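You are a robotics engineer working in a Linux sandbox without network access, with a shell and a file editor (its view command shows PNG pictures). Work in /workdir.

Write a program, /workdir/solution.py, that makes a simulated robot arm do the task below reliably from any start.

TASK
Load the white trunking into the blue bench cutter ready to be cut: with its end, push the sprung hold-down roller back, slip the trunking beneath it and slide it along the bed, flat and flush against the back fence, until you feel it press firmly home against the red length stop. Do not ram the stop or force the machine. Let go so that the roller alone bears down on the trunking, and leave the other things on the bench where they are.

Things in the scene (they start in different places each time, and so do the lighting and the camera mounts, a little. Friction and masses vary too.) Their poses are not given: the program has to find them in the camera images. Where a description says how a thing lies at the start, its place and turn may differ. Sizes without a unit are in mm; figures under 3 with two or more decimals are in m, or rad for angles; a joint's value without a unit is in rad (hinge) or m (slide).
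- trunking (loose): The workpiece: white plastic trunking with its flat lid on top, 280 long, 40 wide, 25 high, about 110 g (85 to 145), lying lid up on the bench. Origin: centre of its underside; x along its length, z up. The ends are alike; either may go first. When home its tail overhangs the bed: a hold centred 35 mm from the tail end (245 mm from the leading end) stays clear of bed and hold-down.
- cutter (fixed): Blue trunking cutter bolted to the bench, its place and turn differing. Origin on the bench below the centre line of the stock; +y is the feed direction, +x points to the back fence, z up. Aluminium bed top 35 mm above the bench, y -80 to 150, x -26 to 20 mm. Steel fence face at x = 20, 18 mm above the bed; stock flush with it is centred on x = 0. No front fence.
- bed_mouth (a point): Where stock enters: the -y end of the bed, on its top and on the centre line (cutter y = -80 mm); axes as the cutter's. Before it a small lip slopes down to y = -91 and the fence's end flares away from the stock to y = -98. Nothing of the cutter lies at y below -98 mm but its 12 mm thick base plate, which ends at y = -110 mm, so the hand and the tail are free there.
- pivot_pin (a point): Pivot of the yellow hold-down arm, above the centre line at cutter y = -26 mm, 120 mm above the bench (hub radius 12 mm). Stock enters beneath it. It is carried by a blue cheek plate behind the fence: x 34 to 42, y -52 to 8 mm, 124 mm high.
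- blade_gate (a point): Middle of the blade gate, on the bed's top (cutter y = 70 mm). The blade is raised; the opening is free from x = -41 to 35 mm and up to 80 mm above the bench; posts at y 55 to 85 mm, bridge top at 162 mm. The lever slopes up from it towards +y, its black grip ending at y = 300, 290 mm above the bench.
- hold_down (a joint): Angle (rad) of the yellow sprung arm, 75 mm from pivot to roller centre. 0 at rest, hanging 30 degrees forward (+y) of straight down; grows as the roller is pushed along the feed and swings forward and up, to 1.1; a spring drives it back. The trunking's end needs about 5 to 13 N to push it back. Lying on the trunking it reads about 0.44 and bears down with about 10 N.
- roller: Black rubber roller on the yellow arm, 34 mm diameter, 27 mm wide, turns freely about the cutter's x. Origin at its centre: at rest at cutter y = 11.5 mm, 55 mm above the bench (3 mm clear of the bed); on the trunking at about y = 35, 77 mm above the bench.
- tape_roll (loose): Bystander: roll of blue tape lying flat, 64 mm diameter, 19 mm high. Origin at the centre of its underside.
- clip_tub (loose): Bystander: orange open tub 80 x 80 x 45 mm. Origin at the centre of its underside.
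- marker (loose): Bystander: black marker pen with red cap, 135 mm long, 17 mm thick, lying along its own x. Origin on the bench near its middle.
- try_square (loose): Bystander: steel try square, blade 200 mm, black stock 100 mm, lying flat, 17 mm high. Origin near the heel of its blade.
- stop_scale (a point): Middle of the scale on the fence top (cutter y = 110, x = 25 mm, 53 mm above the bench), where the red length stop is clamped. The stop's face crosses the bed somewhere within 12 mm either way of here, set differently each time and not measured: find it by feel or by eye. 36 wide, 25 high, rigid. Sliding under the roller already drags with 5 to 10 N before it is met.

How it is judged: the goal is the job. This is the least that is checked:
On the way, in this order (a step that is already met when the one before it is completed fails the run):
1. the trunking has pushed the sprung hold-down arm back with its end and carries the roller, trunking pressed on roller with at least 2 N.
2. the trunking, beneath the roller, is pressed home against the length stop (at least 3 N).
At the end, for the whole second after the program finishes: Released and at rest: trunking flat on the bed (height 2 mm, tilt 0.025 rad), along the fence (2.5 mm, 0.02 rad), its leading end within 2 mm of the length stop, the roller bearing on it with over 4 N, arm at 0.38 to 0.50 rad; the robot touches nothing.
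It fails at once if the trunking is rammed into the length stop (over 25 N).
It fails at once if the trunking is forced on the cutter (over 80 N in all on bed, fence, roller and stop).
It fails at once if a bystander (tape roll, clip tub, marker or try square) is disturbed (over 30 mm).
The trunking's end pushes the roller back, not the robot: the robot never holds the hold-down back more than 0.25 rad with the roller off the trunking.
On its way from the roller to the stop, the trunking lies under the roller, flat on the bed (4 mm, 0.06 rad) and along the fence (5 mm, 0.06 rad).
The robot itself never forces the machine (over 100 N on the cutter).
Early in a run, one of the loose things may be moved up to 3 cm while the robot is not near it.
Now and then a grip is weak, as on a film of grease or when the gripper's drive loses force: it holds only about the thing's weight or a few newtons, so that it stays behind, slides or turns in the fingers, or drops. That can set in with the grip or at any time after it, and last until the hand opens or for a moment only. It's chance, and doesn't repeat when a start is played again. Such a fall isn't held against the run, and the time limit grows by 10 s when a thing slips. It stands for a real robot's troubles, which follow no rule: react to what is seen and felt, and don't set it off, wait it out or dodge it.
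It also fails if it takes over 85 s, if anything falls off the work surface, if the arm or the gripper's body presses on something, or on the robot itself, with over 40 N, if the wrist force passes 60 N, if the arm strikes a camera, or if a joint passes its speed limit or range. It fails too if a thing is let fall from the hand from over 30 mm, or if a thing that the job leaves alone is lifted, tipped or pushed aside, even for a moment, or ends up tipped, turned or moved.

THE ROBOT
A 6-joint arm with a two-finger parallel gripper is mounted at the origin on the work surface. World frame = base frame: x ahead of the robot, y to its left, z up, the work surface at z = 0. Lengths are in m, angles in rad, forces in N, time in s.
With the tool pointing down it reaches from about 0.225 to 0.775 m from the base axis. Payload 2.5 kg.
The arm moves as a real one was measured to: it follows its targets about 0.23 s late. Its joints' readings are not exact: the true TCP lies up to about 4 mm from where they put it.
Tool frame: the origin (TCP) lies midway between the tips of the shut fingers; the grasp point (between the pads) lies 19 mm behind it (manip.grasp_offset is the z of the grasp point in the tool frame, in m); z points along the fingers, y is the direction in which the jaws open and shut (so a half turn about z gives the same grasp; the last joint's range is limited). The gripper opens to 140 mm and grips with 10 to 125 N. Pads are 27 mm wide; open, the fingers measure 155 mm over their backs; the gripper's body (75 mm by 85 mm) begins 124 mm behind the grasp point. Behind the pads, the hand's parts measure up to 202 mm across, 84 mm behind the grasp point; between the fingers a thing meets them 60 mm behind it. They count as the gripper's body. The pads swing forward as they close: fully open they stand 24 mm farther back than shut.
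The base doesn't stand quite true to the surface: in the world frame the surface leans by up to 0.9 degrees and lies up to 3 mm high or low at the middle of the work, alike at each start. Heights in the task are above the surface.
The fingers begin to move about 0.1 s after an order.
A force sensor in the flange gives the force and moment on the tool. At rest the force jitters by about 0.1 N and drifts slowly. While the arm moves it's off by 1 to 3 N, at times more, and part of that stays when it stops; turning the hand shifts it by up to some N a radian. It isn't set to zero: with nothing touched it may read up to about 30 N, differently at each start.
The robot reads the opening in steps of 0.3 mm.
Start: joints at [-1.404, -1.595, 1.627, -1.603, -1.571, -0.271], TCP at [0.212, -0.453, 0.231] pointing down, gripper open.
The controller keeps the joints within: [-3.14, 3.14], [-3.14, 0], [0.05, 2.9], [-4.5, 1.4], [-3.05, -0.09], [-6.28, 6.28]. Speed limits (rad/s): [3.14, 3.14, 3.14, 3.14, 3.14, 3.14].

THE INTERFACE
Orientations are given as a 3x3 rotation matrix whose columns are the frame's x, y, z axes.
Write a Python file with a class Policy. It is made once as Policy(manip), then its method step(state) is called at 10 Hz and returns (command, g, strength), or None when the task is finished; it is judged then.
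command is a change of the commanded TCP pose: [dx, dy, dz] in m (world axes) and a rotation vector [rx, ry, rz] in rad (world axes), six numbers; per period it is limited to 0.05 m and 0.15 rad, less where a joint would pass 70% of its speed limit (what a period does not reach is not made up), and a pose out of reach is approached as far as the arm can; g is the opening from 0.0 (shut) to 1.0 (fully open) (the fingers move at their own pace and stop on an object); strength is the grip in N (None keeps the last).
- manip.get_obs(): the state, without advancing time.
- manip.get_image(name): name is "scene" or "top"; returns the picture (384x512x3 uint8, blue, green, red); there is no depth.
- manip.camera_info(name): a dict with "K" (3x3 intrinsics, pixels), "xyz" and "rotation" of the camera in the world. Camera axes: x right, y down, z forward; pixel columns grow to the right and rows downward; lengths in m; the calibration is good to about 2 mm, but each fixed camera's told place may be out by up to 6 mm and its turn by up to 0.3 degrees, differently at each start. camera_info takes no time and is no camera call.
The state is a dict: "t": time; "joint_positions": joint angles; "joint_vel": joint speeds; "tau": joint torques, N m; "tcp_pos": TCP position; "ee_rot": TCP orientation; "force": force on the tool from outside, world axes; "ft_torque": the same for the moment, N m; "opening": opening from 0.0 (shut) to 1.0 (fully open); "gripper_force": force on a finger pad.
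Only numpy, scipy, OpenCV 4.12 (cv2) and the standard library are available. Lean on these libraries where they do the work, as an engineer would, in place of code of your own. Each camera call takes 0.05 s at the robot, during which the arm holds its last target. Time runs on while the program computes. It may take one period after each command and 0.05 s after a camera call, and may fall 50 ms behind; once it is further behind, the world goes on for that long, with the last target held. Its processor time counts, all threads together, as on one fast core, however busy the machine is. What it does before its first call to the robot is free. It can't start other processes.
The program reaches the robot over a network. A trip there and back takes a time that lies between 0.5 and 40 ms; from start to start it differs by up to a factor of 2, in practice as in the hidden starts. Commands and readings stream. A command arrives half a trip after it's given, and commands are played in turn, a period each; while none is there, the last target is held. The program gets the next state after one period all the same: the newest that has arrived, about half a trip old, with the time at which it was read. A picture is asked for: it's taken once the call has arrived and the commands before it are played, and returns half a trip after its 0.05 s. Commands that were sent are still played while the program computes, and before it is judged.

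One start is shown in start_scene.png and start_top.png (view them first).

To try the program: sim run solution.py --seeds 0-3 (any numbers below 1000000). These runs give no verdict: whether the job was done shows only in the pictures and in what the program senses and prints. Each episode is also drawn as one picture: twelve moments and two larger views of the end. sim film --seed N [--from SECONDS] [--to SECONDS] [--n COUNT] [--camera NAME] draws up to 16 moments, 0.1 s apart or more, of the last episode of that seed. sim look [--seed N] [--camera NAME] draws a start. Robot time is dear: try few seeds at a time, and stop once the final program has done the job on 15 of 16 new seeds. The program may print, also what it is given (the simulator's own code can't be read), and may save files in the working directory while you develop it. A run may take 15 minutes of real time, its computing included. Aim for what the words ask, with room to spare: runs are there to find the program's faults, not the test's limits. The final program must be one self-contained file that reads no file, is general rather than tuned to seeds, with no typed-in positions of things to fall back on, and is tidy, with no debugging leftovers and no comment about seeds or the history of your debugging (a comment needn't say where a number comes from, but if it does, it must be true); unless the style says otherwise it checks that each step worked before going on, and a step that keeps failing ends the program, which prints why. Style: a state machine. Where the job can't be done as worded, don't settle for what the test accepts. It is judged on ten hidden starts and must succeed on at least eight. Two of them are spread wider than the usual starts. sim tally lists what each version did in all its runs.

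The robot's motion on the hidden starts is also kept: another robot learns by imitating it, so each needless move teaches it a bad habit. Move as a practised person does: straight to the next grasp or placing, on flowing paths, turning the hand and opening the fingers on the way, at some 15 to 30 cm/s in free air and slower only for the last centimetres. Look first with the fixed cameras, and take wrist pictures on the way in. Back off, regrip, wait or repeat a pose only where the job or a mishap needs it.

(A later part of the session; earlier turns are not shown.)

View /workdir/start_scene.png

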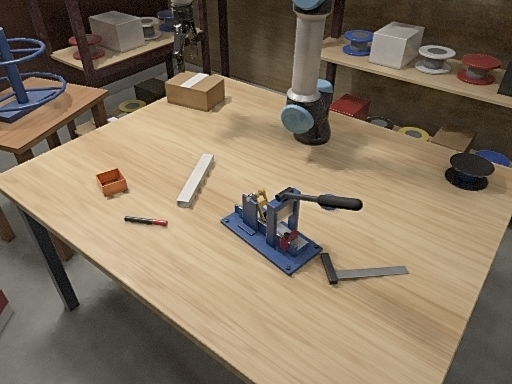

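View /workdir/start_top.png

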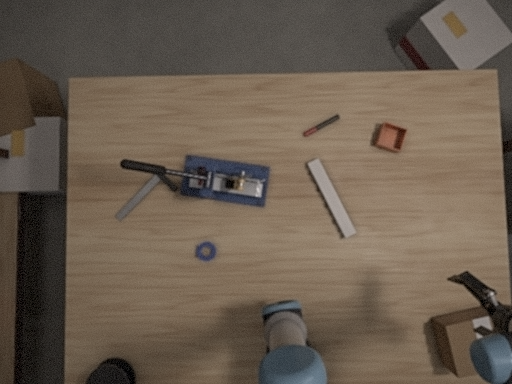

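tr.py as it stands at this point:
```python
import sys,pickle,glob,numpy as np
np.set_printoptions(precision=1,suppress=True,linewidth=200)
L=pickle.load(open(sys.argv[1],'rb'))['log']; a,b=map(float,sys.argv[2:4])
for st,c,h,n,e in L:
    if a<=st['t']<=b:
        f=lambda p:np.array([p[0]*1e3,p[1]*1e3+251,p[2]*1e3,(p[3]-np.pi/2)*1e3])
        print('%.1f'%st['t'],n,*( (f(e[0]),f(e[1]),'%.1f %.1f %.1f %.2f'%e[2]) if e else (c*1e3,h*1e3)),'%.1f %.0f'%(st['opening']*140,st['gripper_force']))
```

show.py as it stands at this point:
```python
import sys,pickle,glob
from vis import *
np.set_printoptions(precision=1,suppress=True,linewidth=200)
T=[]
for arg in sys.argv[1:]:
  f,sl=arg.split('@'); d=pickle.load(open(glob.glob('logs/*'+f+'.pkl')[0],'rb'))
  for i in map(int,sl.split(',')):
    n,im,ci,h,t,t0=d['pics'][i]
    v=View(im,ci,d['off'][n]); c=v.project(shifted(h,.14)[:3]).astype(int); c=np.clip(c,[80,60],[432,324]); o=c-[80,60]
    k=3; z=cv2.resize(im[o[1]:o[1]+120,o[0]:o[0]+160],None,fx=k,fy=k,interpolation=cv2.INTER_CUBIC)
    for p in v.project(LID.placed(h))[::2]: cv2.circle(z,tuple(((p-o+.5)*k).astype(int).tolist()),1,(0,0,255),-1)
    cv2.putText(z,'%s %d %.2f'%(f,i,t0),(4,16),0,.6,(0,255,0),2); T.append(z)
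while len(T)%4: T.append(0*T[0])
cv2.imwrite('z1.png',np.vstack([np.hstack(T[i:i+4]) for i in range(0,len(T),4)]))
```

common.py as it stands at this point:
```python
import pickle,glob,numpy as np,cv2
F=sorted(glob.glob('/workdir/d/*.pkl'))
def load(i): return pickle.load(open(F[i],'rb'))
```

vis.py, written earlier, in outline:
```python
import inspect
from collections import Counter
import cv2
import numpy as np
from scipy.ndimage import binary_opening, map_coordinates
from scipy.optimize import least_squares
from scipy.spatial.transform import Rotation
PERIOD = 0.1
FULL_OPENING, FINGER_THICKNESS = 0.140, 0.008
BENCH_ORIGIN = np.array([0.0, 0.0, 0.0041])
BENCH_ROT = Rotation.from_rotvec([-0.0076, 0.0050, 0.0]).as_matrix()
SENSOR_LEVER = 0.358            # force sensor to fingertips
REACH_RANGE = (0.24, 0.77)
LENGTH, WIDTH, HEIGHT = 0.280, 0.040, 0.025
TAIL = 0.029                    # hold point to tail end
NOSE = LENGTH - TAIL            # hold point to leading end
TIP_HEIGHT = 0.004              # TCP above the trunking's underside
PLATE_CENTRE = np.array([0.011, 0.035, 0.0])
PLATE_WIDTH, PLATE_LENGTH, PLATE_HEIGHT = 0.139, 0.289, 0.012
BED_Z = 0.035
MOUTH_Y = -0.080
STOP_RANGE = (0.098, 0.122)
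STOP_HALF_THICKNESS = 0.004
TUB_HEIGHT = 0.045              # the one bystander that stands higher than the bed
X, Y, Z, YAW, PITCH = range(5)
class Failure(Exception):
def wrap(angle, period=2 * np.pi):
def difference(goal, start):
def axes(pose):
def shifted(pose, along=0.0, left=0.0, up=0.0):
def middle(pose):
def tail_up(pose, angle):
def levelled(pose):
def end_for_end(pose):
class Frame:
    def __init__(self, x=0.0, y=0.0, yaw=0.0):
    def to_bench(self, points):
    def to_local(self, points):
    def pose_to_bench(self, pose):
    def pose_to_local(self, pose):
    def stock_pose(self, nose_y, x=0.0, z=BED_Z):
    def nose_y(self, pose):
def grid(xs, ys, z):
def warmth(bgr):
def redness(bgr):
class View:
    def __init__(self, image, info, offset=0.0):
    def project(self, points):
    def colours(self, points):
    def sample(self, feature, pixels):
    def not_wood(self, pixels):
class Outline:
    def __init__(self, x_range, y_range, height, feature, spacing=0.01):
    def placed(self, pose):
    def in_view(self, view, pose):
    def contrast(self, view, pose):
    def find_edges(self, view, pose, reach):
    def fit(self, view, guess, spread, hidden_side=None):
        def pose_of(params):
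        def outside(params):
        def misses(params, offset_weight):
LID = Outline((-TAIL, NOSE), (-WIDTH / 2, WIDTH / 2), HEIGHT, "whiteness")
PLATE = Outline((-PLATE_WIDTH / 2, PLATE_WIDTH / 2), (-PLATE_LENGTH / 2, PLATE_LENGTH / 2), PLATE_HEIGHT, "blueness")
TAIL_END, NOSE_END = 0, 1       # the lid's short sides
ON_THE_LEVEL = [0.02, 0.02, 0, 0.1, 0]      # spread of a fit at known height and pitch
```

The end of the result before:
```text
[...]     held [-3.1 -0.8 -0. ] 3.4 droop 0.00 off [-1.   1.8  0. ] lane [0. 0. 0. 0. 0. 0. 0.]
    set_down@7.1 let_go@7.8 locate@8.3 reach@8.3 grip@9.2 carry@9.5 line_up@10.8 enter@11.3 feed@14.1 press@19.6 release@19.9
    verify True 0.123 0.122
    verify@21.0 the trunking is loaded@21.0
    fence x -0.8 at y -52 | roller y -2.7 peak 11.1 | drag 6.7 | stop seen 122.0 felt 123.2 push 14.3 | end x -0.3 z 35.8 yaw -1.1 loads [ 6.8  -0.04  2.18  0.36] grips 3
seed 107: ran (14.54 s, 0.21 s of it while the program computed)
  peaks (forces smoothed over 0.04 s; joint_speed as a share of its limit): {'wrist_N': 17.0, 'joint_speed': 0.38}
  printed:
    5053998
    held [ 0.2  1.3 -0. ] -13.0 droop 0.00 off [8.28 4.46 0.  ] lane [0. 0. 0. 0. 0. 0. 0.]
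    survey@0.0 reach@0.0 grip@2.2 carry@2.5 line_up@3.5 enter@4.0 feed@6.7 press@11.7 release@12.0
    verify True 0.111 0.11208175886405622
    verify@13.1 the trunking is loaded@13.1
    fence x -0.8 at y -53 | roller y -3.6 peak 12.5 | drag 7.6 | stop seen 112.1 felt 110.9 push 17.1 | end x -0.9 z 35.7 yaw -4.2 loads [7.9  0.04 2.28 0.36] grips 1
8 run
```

```bash
cd /workdir; python3 tr.py logs/*6810683.pkl 2.6 3.9;echo; python3 tr.py logs/*6810683.pkl 5.5 6.7; echo; python3 tr.py logs/*6033348.pkl 3.3 4.5;echo; python3 tr.py logs/*9108121.pkl 3 5.0; echo; python3 tr.py logs/*9108121.pkl 6.6 7.7; echo; python3 tr.py logs/*3606600.pkl 9.3 10.5;  python3 tr.py logs/*3606600.pkl 12.2 14.3
python3 - <<'E'
import pickle,glob,numpy as np
for f in sorted(glob.glob('logs/run*'))[1:]:
    L=pickle.load(open(f,'rb'))['log']; g=np.array([l[0]['gripper_force'] for l in L]); o=np.array([l[0]['opening']*140 for l in L]); t=[l[0]['t'] for l in L]
    ev=[(round(t[i],1),L[i][3],g[i:i+6].round().tolist()) for i in range(1,len(L)) if g[i-1]>55 and 5<g[i]<55]
    if ev: print(f[-11:-4],ev)
E
```

```text
2.6 grip [  59.4 -163.3    0.   682.3] [  59.4 -163.3    2.4  682.3] -0.0 0.0 0.0 0.00 75.9 0
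2.7 grip [  59.4 -163.3    0.   682.3] [  59.4 -163.3    1.1  682.4] -0.4 1.2 -0.0 -0.02 75.9 0
2.8 grip [  59.4 -163.3    0.   682.3] [  59.4 -163.3    0.4  682.4] -0.0 0.3 -0.1 -0.01 57.9 0
2.9 carry [  59.4 -163.3    2.9  682.3] [  59.6 -163.5    0.5  682.4] -0.3 1.2 -0.9 -0.06 38.4 36
3.0 carry [  59.4 -163.3   10.1  682.3] [  59.8 -163.5    0.7  682.4] -0.4 8.0 0.9 -0.02 36.8 71
3.1 carry [  59.4 -163.3   19.5  682.3] [  59.5 -163.3    1.   682.4] 0.4 -0.6 -0.0 0.02 36.8 70
3.2 set_down [  59.4 -163.3   19.5  682.3] [  59.3 -163.2    3.8  682.4] -0.7 -0.3 0.1 0.04 39.9 4
3.3 set_down [  59.4 -163.3   19.5  682.3] [  59.4 -163.3    9.5  682.4] -0.1 0.5 0.2 -0.01 39.9 3
3.4 set_down [  59.4 -163.3   19.5  682.3] [  59.5 -163.4   14.7  682.3] -0.4 0.7 0.3 0.02 39.9 3
3.5 set_down [  59.4 -163.3   19.5  682.3] [  59.5 -163.4   17.4  682.4] -0.1 0.1 0.1 -0.02 39.9 2
3.6 set_down [  59.4 -163.3   19.5  682.3] [  59.5 -163.3   18.6  682.4] -0.2 0.0 0.1 -0.02 39.6 3
3.7 set_down [  59.4 -163.3   19.5  682.3] [  59.4 -163.3   19.1  682.4] -0.5 0.2 0.0 0.02 39.6 3
3.8 set_down [  59.4 -163.3   19.5  682.3] [  59.4 -163.3   19.3  682.3] 0.3 0.5 -0.1 -0.00 39.6 3

5.5 grip [  59.8 -159.4    0.   695.5] [  59.7 -159.5    0.9  694.9] -0.3 -0.4 -0.0 0.00 75.9 0
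5.6 grip [  59.8 -159.4    0.   695.5] [  59.8 -159.4    0.4  695.2] -0.4 -0.5 -0.1 0.01 57.9 0
5.7 carry [  59.8 -159.4    2.9  695.5] [  60.  -159.6    0.5  695.5] -0.9 -0.4 -0.8 -0.00 38.4 36
5.8 carry [  59.8 -159.4   10.1  695.5] [  60.2 -159.6    0.7  695.5] -0.3 5.9 0.6 0.03 36.8 71
5.9 carry [  59.8 -159.4   19.5  695.5] [  59.8 -159.4    1.   695.5] 0.7 -2.0 -0.1 0.02 36.8 70
6.0 set_down [  59.8 -159.4   19.5  695.5] [  59.6 -159.3    3.8  695.5] -1.3 -1.6 0.3 0.04 39.4 12
6.1 set_down [  59.8 -159.4   19.5  695.5] [  59.7 -159.3    9.5  695.5] -0.7 -1.6 0.3 0.04 39.6 10
6.2 set_down [  59.8 -159.4   19.5  695.5] [  59.8 -159.4   14.6  695.6] -0.8 -0.7 0.3 0.06 39.6 10
6.3 set_down [  59.8 -159.4   19.5  695.5] [  59.8 -159.4   17.3  695.5] -0.6 -0.9 0.2 0.05 39.6 10
6.4 set_down [  59.8 -159.4   19.5  695.5] [  59.8 -159.3   18.5  695.6] -0.4 -1.5 0.2 0.05 39.6 10
6.5 set_down [  59.8 -159.4   19.5  695.5] [  59.7 -159.3   19.   695.6] -0.6 -1.9 0.2 0.05 39.6 10
6.6 set_down [  59.8 -159.4   19.5  695.5] [  59.8 -159.4   19.3  695.6] -0.3 -1.7 0.1 0.03 39.6 10

3.4 grip [ -46.  -210.6    0.  -956.7] [ -46.  -210.6    0.3 -956.8] -0.6 -0.4 -0.0 0.00 59.9 0
3.5 carry [ -46.  -210.6    2.9 -956.7] [ -45.7 -210.8    0.5 -956.9] -0.2 3.6 0.1 0.14 38.4 35
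3.6 carry [ -46.  -210.6   10.1 -956.7] [ -45.5 -210.9    0.7 -956.8] -0.4 6.6 0.4 -0.04 36.8 70
3.7 carry [ -46.  -210.6   19.5 -956.7] [ -45.9 -210.6    1.  -956.8] -0.4 -2.0 -0.1 -0.06 36.8 70
3.8 carry [ -45.7 -210.1   28.9 -950.6] [ -46.1 -210.4    3.5 -956.7] -1.0 -2.6 -0.1 0.01 38.6 33
3.9 set_down [ -45.7 -210.1   28.6 -950.6] [ -46.  -210.4    9.  -956.5] -1.0 -0.7 -0.1 -0.00 39.1 16
4.0 set_down [ -45.7 -210.1   27.7 -950.6] [ -45.9 -210.5   16.6 -955.2] -0.4 -2.2 0.3 -0.02 36.3 76
4.1 set_down [ -45.7 -210.1   26.6 -950.6] [ -45.7 -210.4   22.8 -953. ] -0.9 -2.1 0.3 -0.00 36.3 76
4.2 set_down [ -45.7 -210.1   25.3 -950.6] [ -45.7 -210.3   25.8 -951.7] -0.8 -2.0 0.3 -0.00 36.3 76
4.3 set_down [ -45.7 -210.1   24.2 -950.6] [ -45.7 -210.2   26.7 -951.1] -0.4 -1.9 0.3 -0.01 36.3 76
4.4 set_down [ -45.7 -210.1   23.3 -950.6] [ -45.8 -210.1   26.3 -950.8] -0.7 -2.0 0.3 0.00 36.3 76
4.5 set_down [ -45.7 -210.1   23.  -950.6] [ -45.8 -210.1   25.5 -950.7] -0.2 -1.7 0.2 -0.01 36.3 76

3.0 grip [  -29.9  -296.9     0.  -1259.3] [  -30.   -296.9     0.5 -1259.3] -0.6 0.8 0.1 -0.01 59.9 0
3.1 carry [  -29.9  -296.9     2.9 -1259.3] [  -29.9  -297.      0.5 -1259.1] 0.1 3.6 -0.6 -0.26 38.4 35
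3.2 carry [  -29.9  -296.9    10.1 -1259.3] [  -29.6  -297.3     0.7 -1259.3] -1.2 7.5 0.5 -0.04 36.8 70
3.3 carry [  -29.9  -296.9    19.5 -1259.3] [  -29.9  -297.      1.  -1259.3] -0.8 -0.5 0.0 -0.05 36.8 70
3.4 carry [  -29.8  -296.3    28.9 -1254.6] [  -30.1  -296.8     3.5 -1259.3] -0.7 -1.0 0.3 -0.01 36.8 70
3.5 carry [  -29.1  -291.9    36.1 -1219. ] [  -30.   -296.8     9.  -1259.2] -0.9 -0.6 0.3 -0.02 36.8 70
3.6 carry [  -27.7  -283.7    39.  -1153.1] [  -30.   -296.7    16.6 -1257.8] -1.0 -0.7 0.3 -0.02 36.8 70
3.7 carry [  -25.9  -272.4    39.  -1062.3] [  -29.7  -295.5    24.7 -1246.8] 0.5 -1.6 0.3 -0.01 36.8 70
3.8 carry [ -23.6 -258.7   39.  -952.3] [  -29.   -291.7    31.3 -1216.1] 0.6 0.1 0.3 -0.03 36.8 70
4.0 carry [ -21.1 -243.2   39.  -828.5] [  -27.   -279.8    37.1 -1121.9] -0.2 -1.0 0.2 -0.02 36.8 70
4.1 carry [ -18.3 -226.8   39.  -696.5] [  -25.8  -272.3    38.2 -1061.3] 1.2 -2.6 0.2 -0.23 38.6 29
4.2 set_down [ -18.3 -226.8   38.1 -696.5] [ -23.9 -261.6   38.6 -974.9] 2.3 -0.8 0.0 -0.10 38.9 20
4.3 set_down [ -18.3 -226.8   35.8 -696.5] [ -21.6 -248.3   38.9 -868.1] 1.5 0.5 -0.1 -0.07 38.9 20
4.4 set_down [ -18.3 -226.8   32.7 -696.5] [ -19.8 -237.2   38.8 -781.3] 0.9 1.6 -0.1 -0.08 38.9 20
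4.5 set_down [ -18.3 -226.8   29.3 -696.5] [ -18.9 -231.4   37.9 -735. ] 0.2 -0.4 -0.2 -0.10 38.9 20
4.6 set_down [ -18.3 -226.8   26.2 -696.5] [ -18.5 -228.8   36.2 -713.3] 0.2 -0.5 -0.2 -0.09 38.9 20
4.7 set_down [ -18.3 -226.8   23.9 -696.5] [ -18.4 -227.7   33.5 -703.7] 1.5 0.2 -0.1 -0.10 38.9 20
4.8 set_down [ -18.3 -226.8   23.  -696.5] [ -18.4 -227.2   30.6 -699.6] 1.2 0.3 -0.1 -0.10 38.9 19
4.9 set_down [ -18.3 -226.8   23.  -696.5] [ -18.4 -226.9   27.7 -697.9] 0.6 0.8 -0.0 -0.10 38.9 19
5.0 set_down [ -18.3 -226.8   23.  -696.5] [ -18.4 -226.9   25.5 -697.1] 0.9 0.5 -0.0 -0.07 38.9 19

6.7 grip [ -20.2 -230.8    0.  -704.6] [ -20.2 -230.7    0.5 -704.4] -0.2 -0.6 -0.0 0.01 59.9 0
6.8 carry [ -20.2 -230.8    2.9 -704.6] [ -20.2 -230.9    0.5 -704.4] 0.7 2.8 -0.6 -0.24 38.4 35
6.9 carry [ -20.2 -230.8   10.1 -704.6] [ -19.9 -231.1    0.7 -704.5] -1.0 7.3 0.7 -0.02 36.8 70
7.0 carry [ -20.2 -230.8   19.5 -704.6] [ -20.2 -230.8    1.  -704.6] -0.2 -1.2 0.0 -0.01 36.8 69
7.1 set_down [ -20.2 -230.8   19.5 -704.6] [ -20.3 -230.7    3.5 -704.6] -0.5 -1.2 -0.2 -0.00 39.4 12
7.2 set_down [ -20.2 -230.8   19.5 -704.6] [ -20.3 -230.7    9.  -704.5] -0.4 -1.7 -0.0 -0.01 39.6 10
7.3 set_down [ -20.2 -230.8   19.5 -704.6] [ -20.1 -230.8   14.3 -704.5] -0.7 -0.5 -0.1 -0.01 39.6 10
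7.4 set_down [ -20.2 -230.8   19.5 -704.6] [ -20.2 -230.8   17.2 -704.6] -1.5 -1.5 0.2 -0.00 36.3 76
7.5 set_down [ -20.2 -230.8   19.5 -704.6] [ -20.3 -230.8   18.5 -704.6] -1.0 -1.4 0.1 0.01 36.3 76
7.6 set_down [ -20.2 -230.8   19.5 -704.6] [ -20.3 -230.8   19.  -704.6] -1.0 -1.5 0.2 -0.00 36.3 76
7.7 set_down [ -20.2 -230.8   19.5 -704.6] [ -20.3 -230.8   19.3 -704.6] -0.8 -1.7 0.1 -0.00 36.3 76

9.4 grip [ -35.1 -150.1    0.   -12. ] [ -35.2 -150.     0.5  -11.7] -0.2 -0.5 0.1 -0.01 62.0 0
9.5 carry [ -35.1 -150.1    6.8  -12. ] [ -35.1 -150.1    0.3  -11.8] -4.5 7.6 2.6 0.26 38.4 35
9.6 carry [ -35.1 -150.1   23.8  -12. ] [ -34.9 -150.3    0.7  -11.9] -0.3 6.6 0.4 0.00 36.8 71
9.7 carry [ -35.1 -150.1   45.8  -12. ] [ -35.3 -150.     1.5  -12. ] -0.1 -1.4 -0.2 0.00 36.8 70
9.8 set_down [ -35.1 -150.1   44.6  -12. ] [ -35.4 -149.9    7.3  -12.1] -1.1 -2.1 0.1 0.01 39.4 13
9.9 set_down [ -35.1 -150.1   41.3  -12. ] [ -35.3 -150.1   19.7  -12. ] 0.4 -2.0 0.1 0.00 35.8 76
10.0 set_down [ -35.1 -150.1   36.8  -12. ] [ -34.9 -150.2   32.7  -11.8] -0.4 -2.3 0.0 -0.00 35.8 76
10.1 set_down [ -35.1 -150.1   32.   -12. ] [ -34.9 -150.1   38.7  -11.7] -0.8 -1.3 0.0 -0.01 35.8 76
10.2 set_down [ -35.1 -150.1   27.5  -12. ] [ -35.  -150.1   39.5  -11.9] -0.6 -1.4 0.1 -0.00 35.8 76
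10.3 set_down [ -35.1 -150.1   24.3  -12. ] [ -35.1 -150.    37.3  -11.9] 0.7 -0.9 0.0 -0.00 35.8 76
10.4 set_down [ -35.1 -150.1   23.   -12. ] [ -35.2 -150.    33.7  -11.9] -1.0 -1.7 -0.0 0.00 35.8 76
10.5 set_down [ -35.1 -150.1   23.   -12. ] [ -35.2 -150.    29.8  -11.9] -0.1 -0.5 0.0 -0.01 35.8 76
12.2 grip [ -34.7 -150.3    0.   -18.7] [ -34.7 -150.2    1.2  -18.3] -0.3 0.1 -0.0 -0.01 75.9 0
12.3 grip [ -34.7 -150.3    0.   -18.7] [ -34.7 -150.3    0.5  -18.5] 0.0 -0.3 -0.1 0.01 62.0 0
12.4 carry [ -34.7 -150.3    6.8  -18.7] [ -34.6 -150.3    0.3  -18.6] -4.1 7.7 3.1 0.28 38.4 34
12.5 carry [ -34.7 -150.3   23.8  -18.7] [ -34.4 -150.6    0.8  -18.6] -0.5 6.1 0.3 -0.01 36.8 71
12.6 carry [ -34.7 -150.3   45.8  -18.7] [ -34.7 -150.3    1.6  -18.8] 0.0 -2.6 -0.3 -0.06 36.8 70
12.7 carry [ -33.8 -150.    67.9  -18.2] [ -34.9 -150.2    7.3  -18.8] -0.8 -3.0 -0.0 -0.02 36.8 70
12.8 carry [ -28.  -147.7   84.9  -14.7] [ -34.9 -150.3   19.8  -18.8] 0.0 -1.9 -0.0 0.01 36.8 70
12.9 carry [ -19.3 -144.4   91.7   -9.4] [ -34.5 -150.4   37.4  -18.5] -0.5 -2.7 0.0 -0.01 36.8 70
13.1 carry [ -10.6 -141.    91.7   -4. ] [ -30.5 -149.2   69.4  -16.1] -0.6 -0.6 -0.0 -0.01 36.8 70
13.2 carry [  -4.9 -138.8   91.7   -0.5] [ -27.3 -147.7   79.3  -14.2] 0.2 -2.3 0.1 0.00 36.8 70
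13.3 carry [  -4.  -138.5   89.1    0. ] [ -21.5 -145.5   85.9  -10.7] 0.9 -1.6 0.1 0.00 36.8 70
13.4 carry [  -4.  -138.5   82.9    0. ] [ -14.8 -142.8   89.1   -6.6] 0.3 -1.6 -0.1 0.01 36.8 70
13.5 carry [  -4.  -138.5   75.5    0. ] [  -9.5 -140.7   90.    -3.2] -0.5 -1.4 -0.2 0.01 36.8 70
13.6 carry [  -4.  -138.5   69.3    0. ] [  -6.5 -139.5   88.3   -1.5] 0.4 -2.9 -0.1 -0.00 36.8 70
13.7 carry [  -4.  -138.5   66.7    0. ] [  -5.1 -138.9   84.    -0.6] 0.3 -0.8 -0.1 0.01 36.8 70
13.8 line_up [  -4.  -136.    66.7    0. ] [  -4.5 -138.7   78.4   -0.2] 0.7 0.0 0.0 0.00 36.8 70
13.9 line_up [  -4.  -133.5   66.1    0. ] [  -4.3 -138.5   73.    -0.1] 0.7 -1.9 -0.0 -0.02 36.8 70
14.0 line_up [  -4.  -131.2   64.6    0. ] [  -4.2 -137.9   69.5   -0.1] 0.2 -1.3 -0.0 -0.01 36.8 70
14.1 line_up [  -4.  -128.7   64.4    0. ] [  -4.2 -136.4   67.7   -0. ] -0.6 -1.2 -0.8 -0.09 36.8 70
14.2 line_up [  -4.  -126.2   64.4    0. ] [  -4.1 -134.4   66.4    0. ] 0.0 -1.9 -0.0 -0.01 36.3 72
14.3 set_down [  -5.7 -127.3   64.4    0. ] [  -4.1 -132.3   65.4   -0. ] -0.0 0.0 0.0 0.00 36.3 72
9418536 [(9.5, 'withdraw', [19.0, 17.0, 16.0, 76.0, 76.0, 76.0])]
4676828 [(8.3, 'withdraw', [17.0, 75.0, 75.0, 75.0, 74.0, 74.0]), (21.8, 'release', [7.0, 1.0, 1.0, 1.0, 0.0, 0.0])]
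3606600 [(9.8, 'set_down', [13.0, 76.0, 76.0, 76.0, 76.0, 76.0])]
4040068 [(13.8, 'feed', [10.0, 10.0, 10.0, 10.0, 10.0, 10.0])]
6810683 [(6.0, 'set_down', [12.0, 10.0, 10.0, 10.0, 10.0, 10.0])]
6033348 [(3.8, 'carry', [33.0, 16.0, 76.0, 76.0, 76.0, 76.0])]
9108121 [(4.1, 'carry', [29.0, 20.0, 20.0, 20.0, 20.0, 20.0]), (7.1, 'set_down', [12.0, 10.0, 10.0, 76.0, 76.0, 76.0])]
```

```bash
cd /workdir; cat > t5.py <<'E'
import pickle,glob
exec(open('vis.py').read())
np.set_printoptions(precision=1,suppress=True,linewidth=200)
G=grid(*WORK_AREA,0.)
for f in sorted(glob.glob('logs/run*'))[-12:]:
    d=pickle.load(open(f,'rb')); P=d['pics']; top=View(P[0][1],P[0][2]); c=Cutter(top); p=find_loose_trunking(top,c)
    q=find_loose_trunking(View(P[2][1],P[2][2]),c,p)
    tub=[]
    for k in [0,2]+[k for k in range(3,len(P)) if P[k][0]=='top'][:2]:
        m=Clutter(View(P[k][1],P[k][2]),c,p).tub.distances==0; tub.append((G[m].mean(0)[:2]*1e3).round(), ); tub.append(int(m.sum()))
    print(f[-11:-4],None if q is None else ((middle(q)-middle(p))@axes(p)*1e3,round(wrap(q[3]-p[3],np.pi)*1e3)),P[3][0],tub)
E
python3 t5.py 2>&1 | sed 's/array//g'; python3 show.py 3923872@2,3,4,5 1543257@2,4 2875115@2,4
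```

View /workdir/z1.png

```text
/workdir/t5.py:10: RuntimeWarning: Mean of empty slice.
  m=Clutter(View(P[k][1],P[k][2]),c,p).tub.distances==0; tub.append((G[m].mean(0)[:2]*1e3).round(), ); tub.append(int(m.sum()))
numpy/_core/_methods.py:136: RuntimeWarning: invalid value encountered in divide
  ret = um.true_divide(
3923872 (([ -7. , -21.1,   0. ]), -4) scene [([ 682., -321.]), 273, ([ 682., -321.]), 277, ([ 688., -330.]), 183, ([ 682., -321.]), 278]
3606600 (([ 0.6, -0.1,  0. ]), 2) scene [([ 668., -314.]), 289, ([ 668., -314.]), 294, ([ 675., -313.]), 238, ([ 668., -315.]), 291]
4040068 (([-12.3,  23.8,   0. ]), 3) scene [([ 732., -280.]), 278, ([ 543., -387.]), 370, ([ 653., -328.]), 327, ([ 634., -338.]), 336]
6810683 (([0.2, 0.3, 0. ]), 2) top [([ 688., -380.]), 261, ([ 688., -380.]), 264, ([ 688., -380.]), 265, ([ 688., -380.]), 263]
4051031 (([-0. , -0.2,  0. ]), 3) scene [([ 648., -303.]), 285, ([ 647., -304.]), 278, ([nan, nan]), 0, ([ 646., -309.]), 232]
6661349 (([0.2, 0. , 0. ]), 1) scene [([ 745., -319.]), 265, ([ 744., -319.]), 271, ([ 745., -319.]), 277, ([ 744., -319.]), 275]
1543257 (([ 7.8, 20.8,  0. ]), -1) scene [([nan, nan]), 0, ([nan, nan]), 0, ([nan, nan]), 0, ([nan, nan]), 0]
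2875115 (([-12.6,  -7.8,   0. ]), -3) scene [([ 738., -333.]), 252, ([ 650., -378.]), 295, ([ 637., -371.]), 303, ([ 738., -333.]), 251]
6033348 (([1.9, 0.4, 0. ]), -1) top [([ 732., -344.]), 269, ([ 609., -402.]), 332, ([ 598., -407.]), 340, ([ 596., -408.]), 343]
0580452 (([ 20.6, -15.9,   0. ]), 0) scene [([ 660., -355.]), 284, ([ 559., -397.]), 335, ([ 581., -395.]), 221, ([ 659., -354.]), 291]
9108121 (([-0.3, -0.2,  0. ]), 0) scene [([ 740., -423.]), 291, ([ 740., -423.]), 292, ([ 598., -472.]), 383, ([ 604., -470.]), 378]
5053998 (([-1.2,  0.5,  0. ]), 0) scene [([ 651., -320.]), 286, ([ 650., -320.]), 287, ([ 650., -320.]), 268, ([ 553., -378.]), 337]
```

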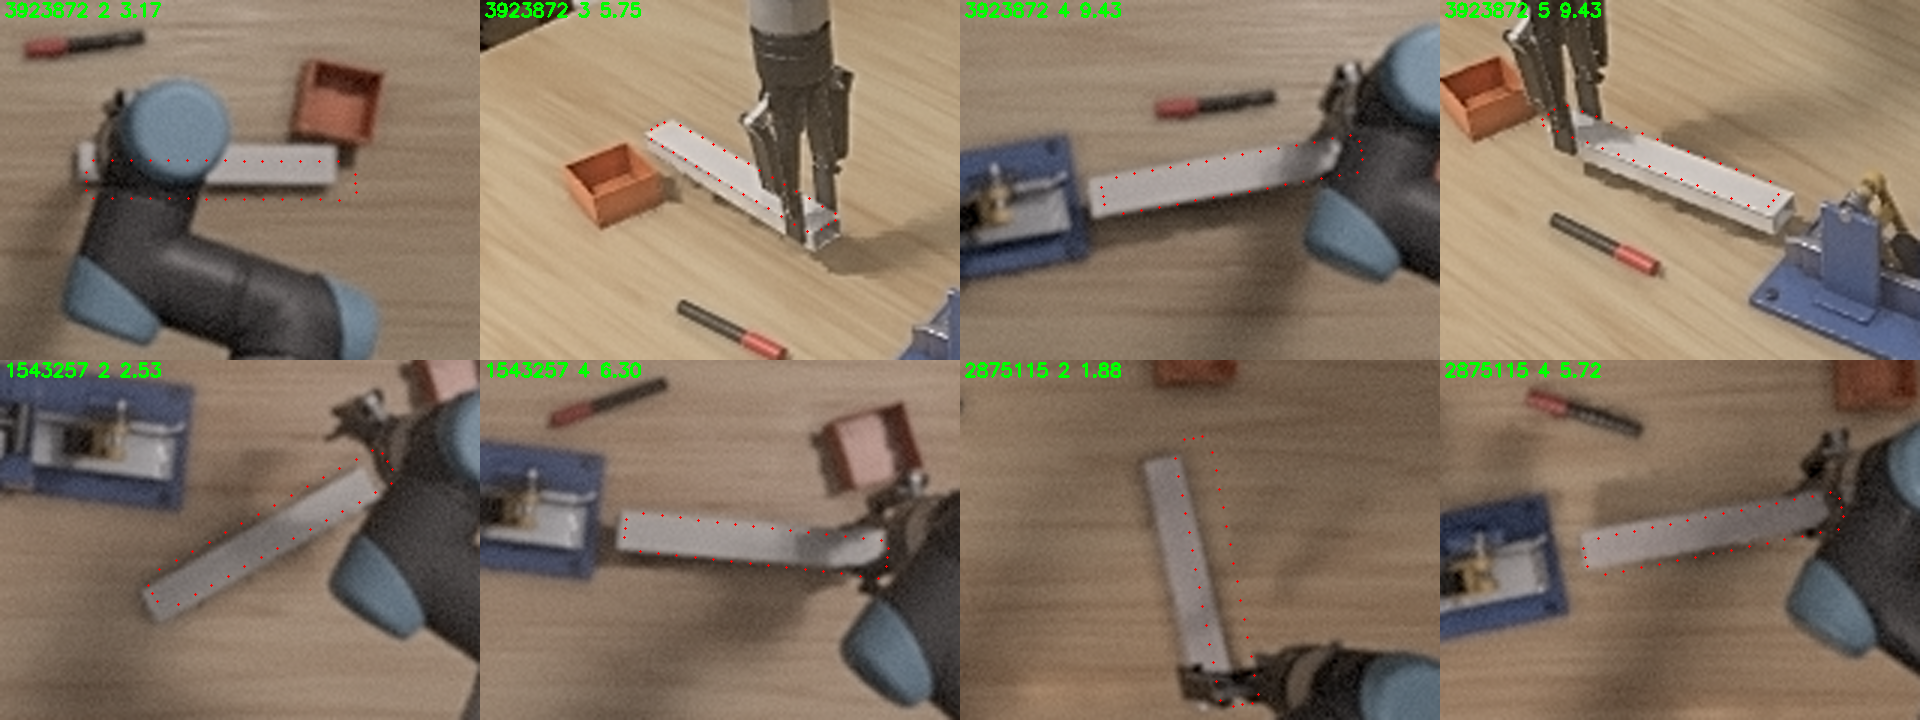

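```bash
cd /workdir; cat > t6.py <<'E'
from common import *
from vis import *
V=[View(load(i)['top'][0],load(i)['top_i']) for i in range(16)]
for f in sorted(glob.glob('logs/run*'))[-8:]:
    P=pickle.load(open(f,'rb'))['pics']; V.append(View(P[0][1],P[0][2]))
T=[]
for v in V:
    c=Cutter(v); cl=Clutter(v,c,find_loose_trunking(v,c))
    r=redness(v.colours(grid(*WORK_AREA,.045))); r-=np.median(r)
    im=cv2.applyColorMap(np.clip(r*2000+55,0,255).astype(np.uint8),cv2.COLORMAP_TURBO)
    im=cv2.resize(im[30:110,80:156],None,fx=3,fy=3,interpolation=cv2.INTER_NEAREST)
    m=cv2.resize(np.uint8(cl.tub.distances==0)[30:110,80:156],None,fx=3,fy=3,interpolation=cv2.INTER_NEAREST)
    cv2.drawContours(im,cv2.findContours(m,0,1)[0],-1,(255,255,255),1); T.append(im)
cv2.imwrite('z1.png',np.vstack([np.hstack(T[k*8:k*8+8]) for k in range(3)]))
E
python3 t6.py
```

View /workdir/z1.png

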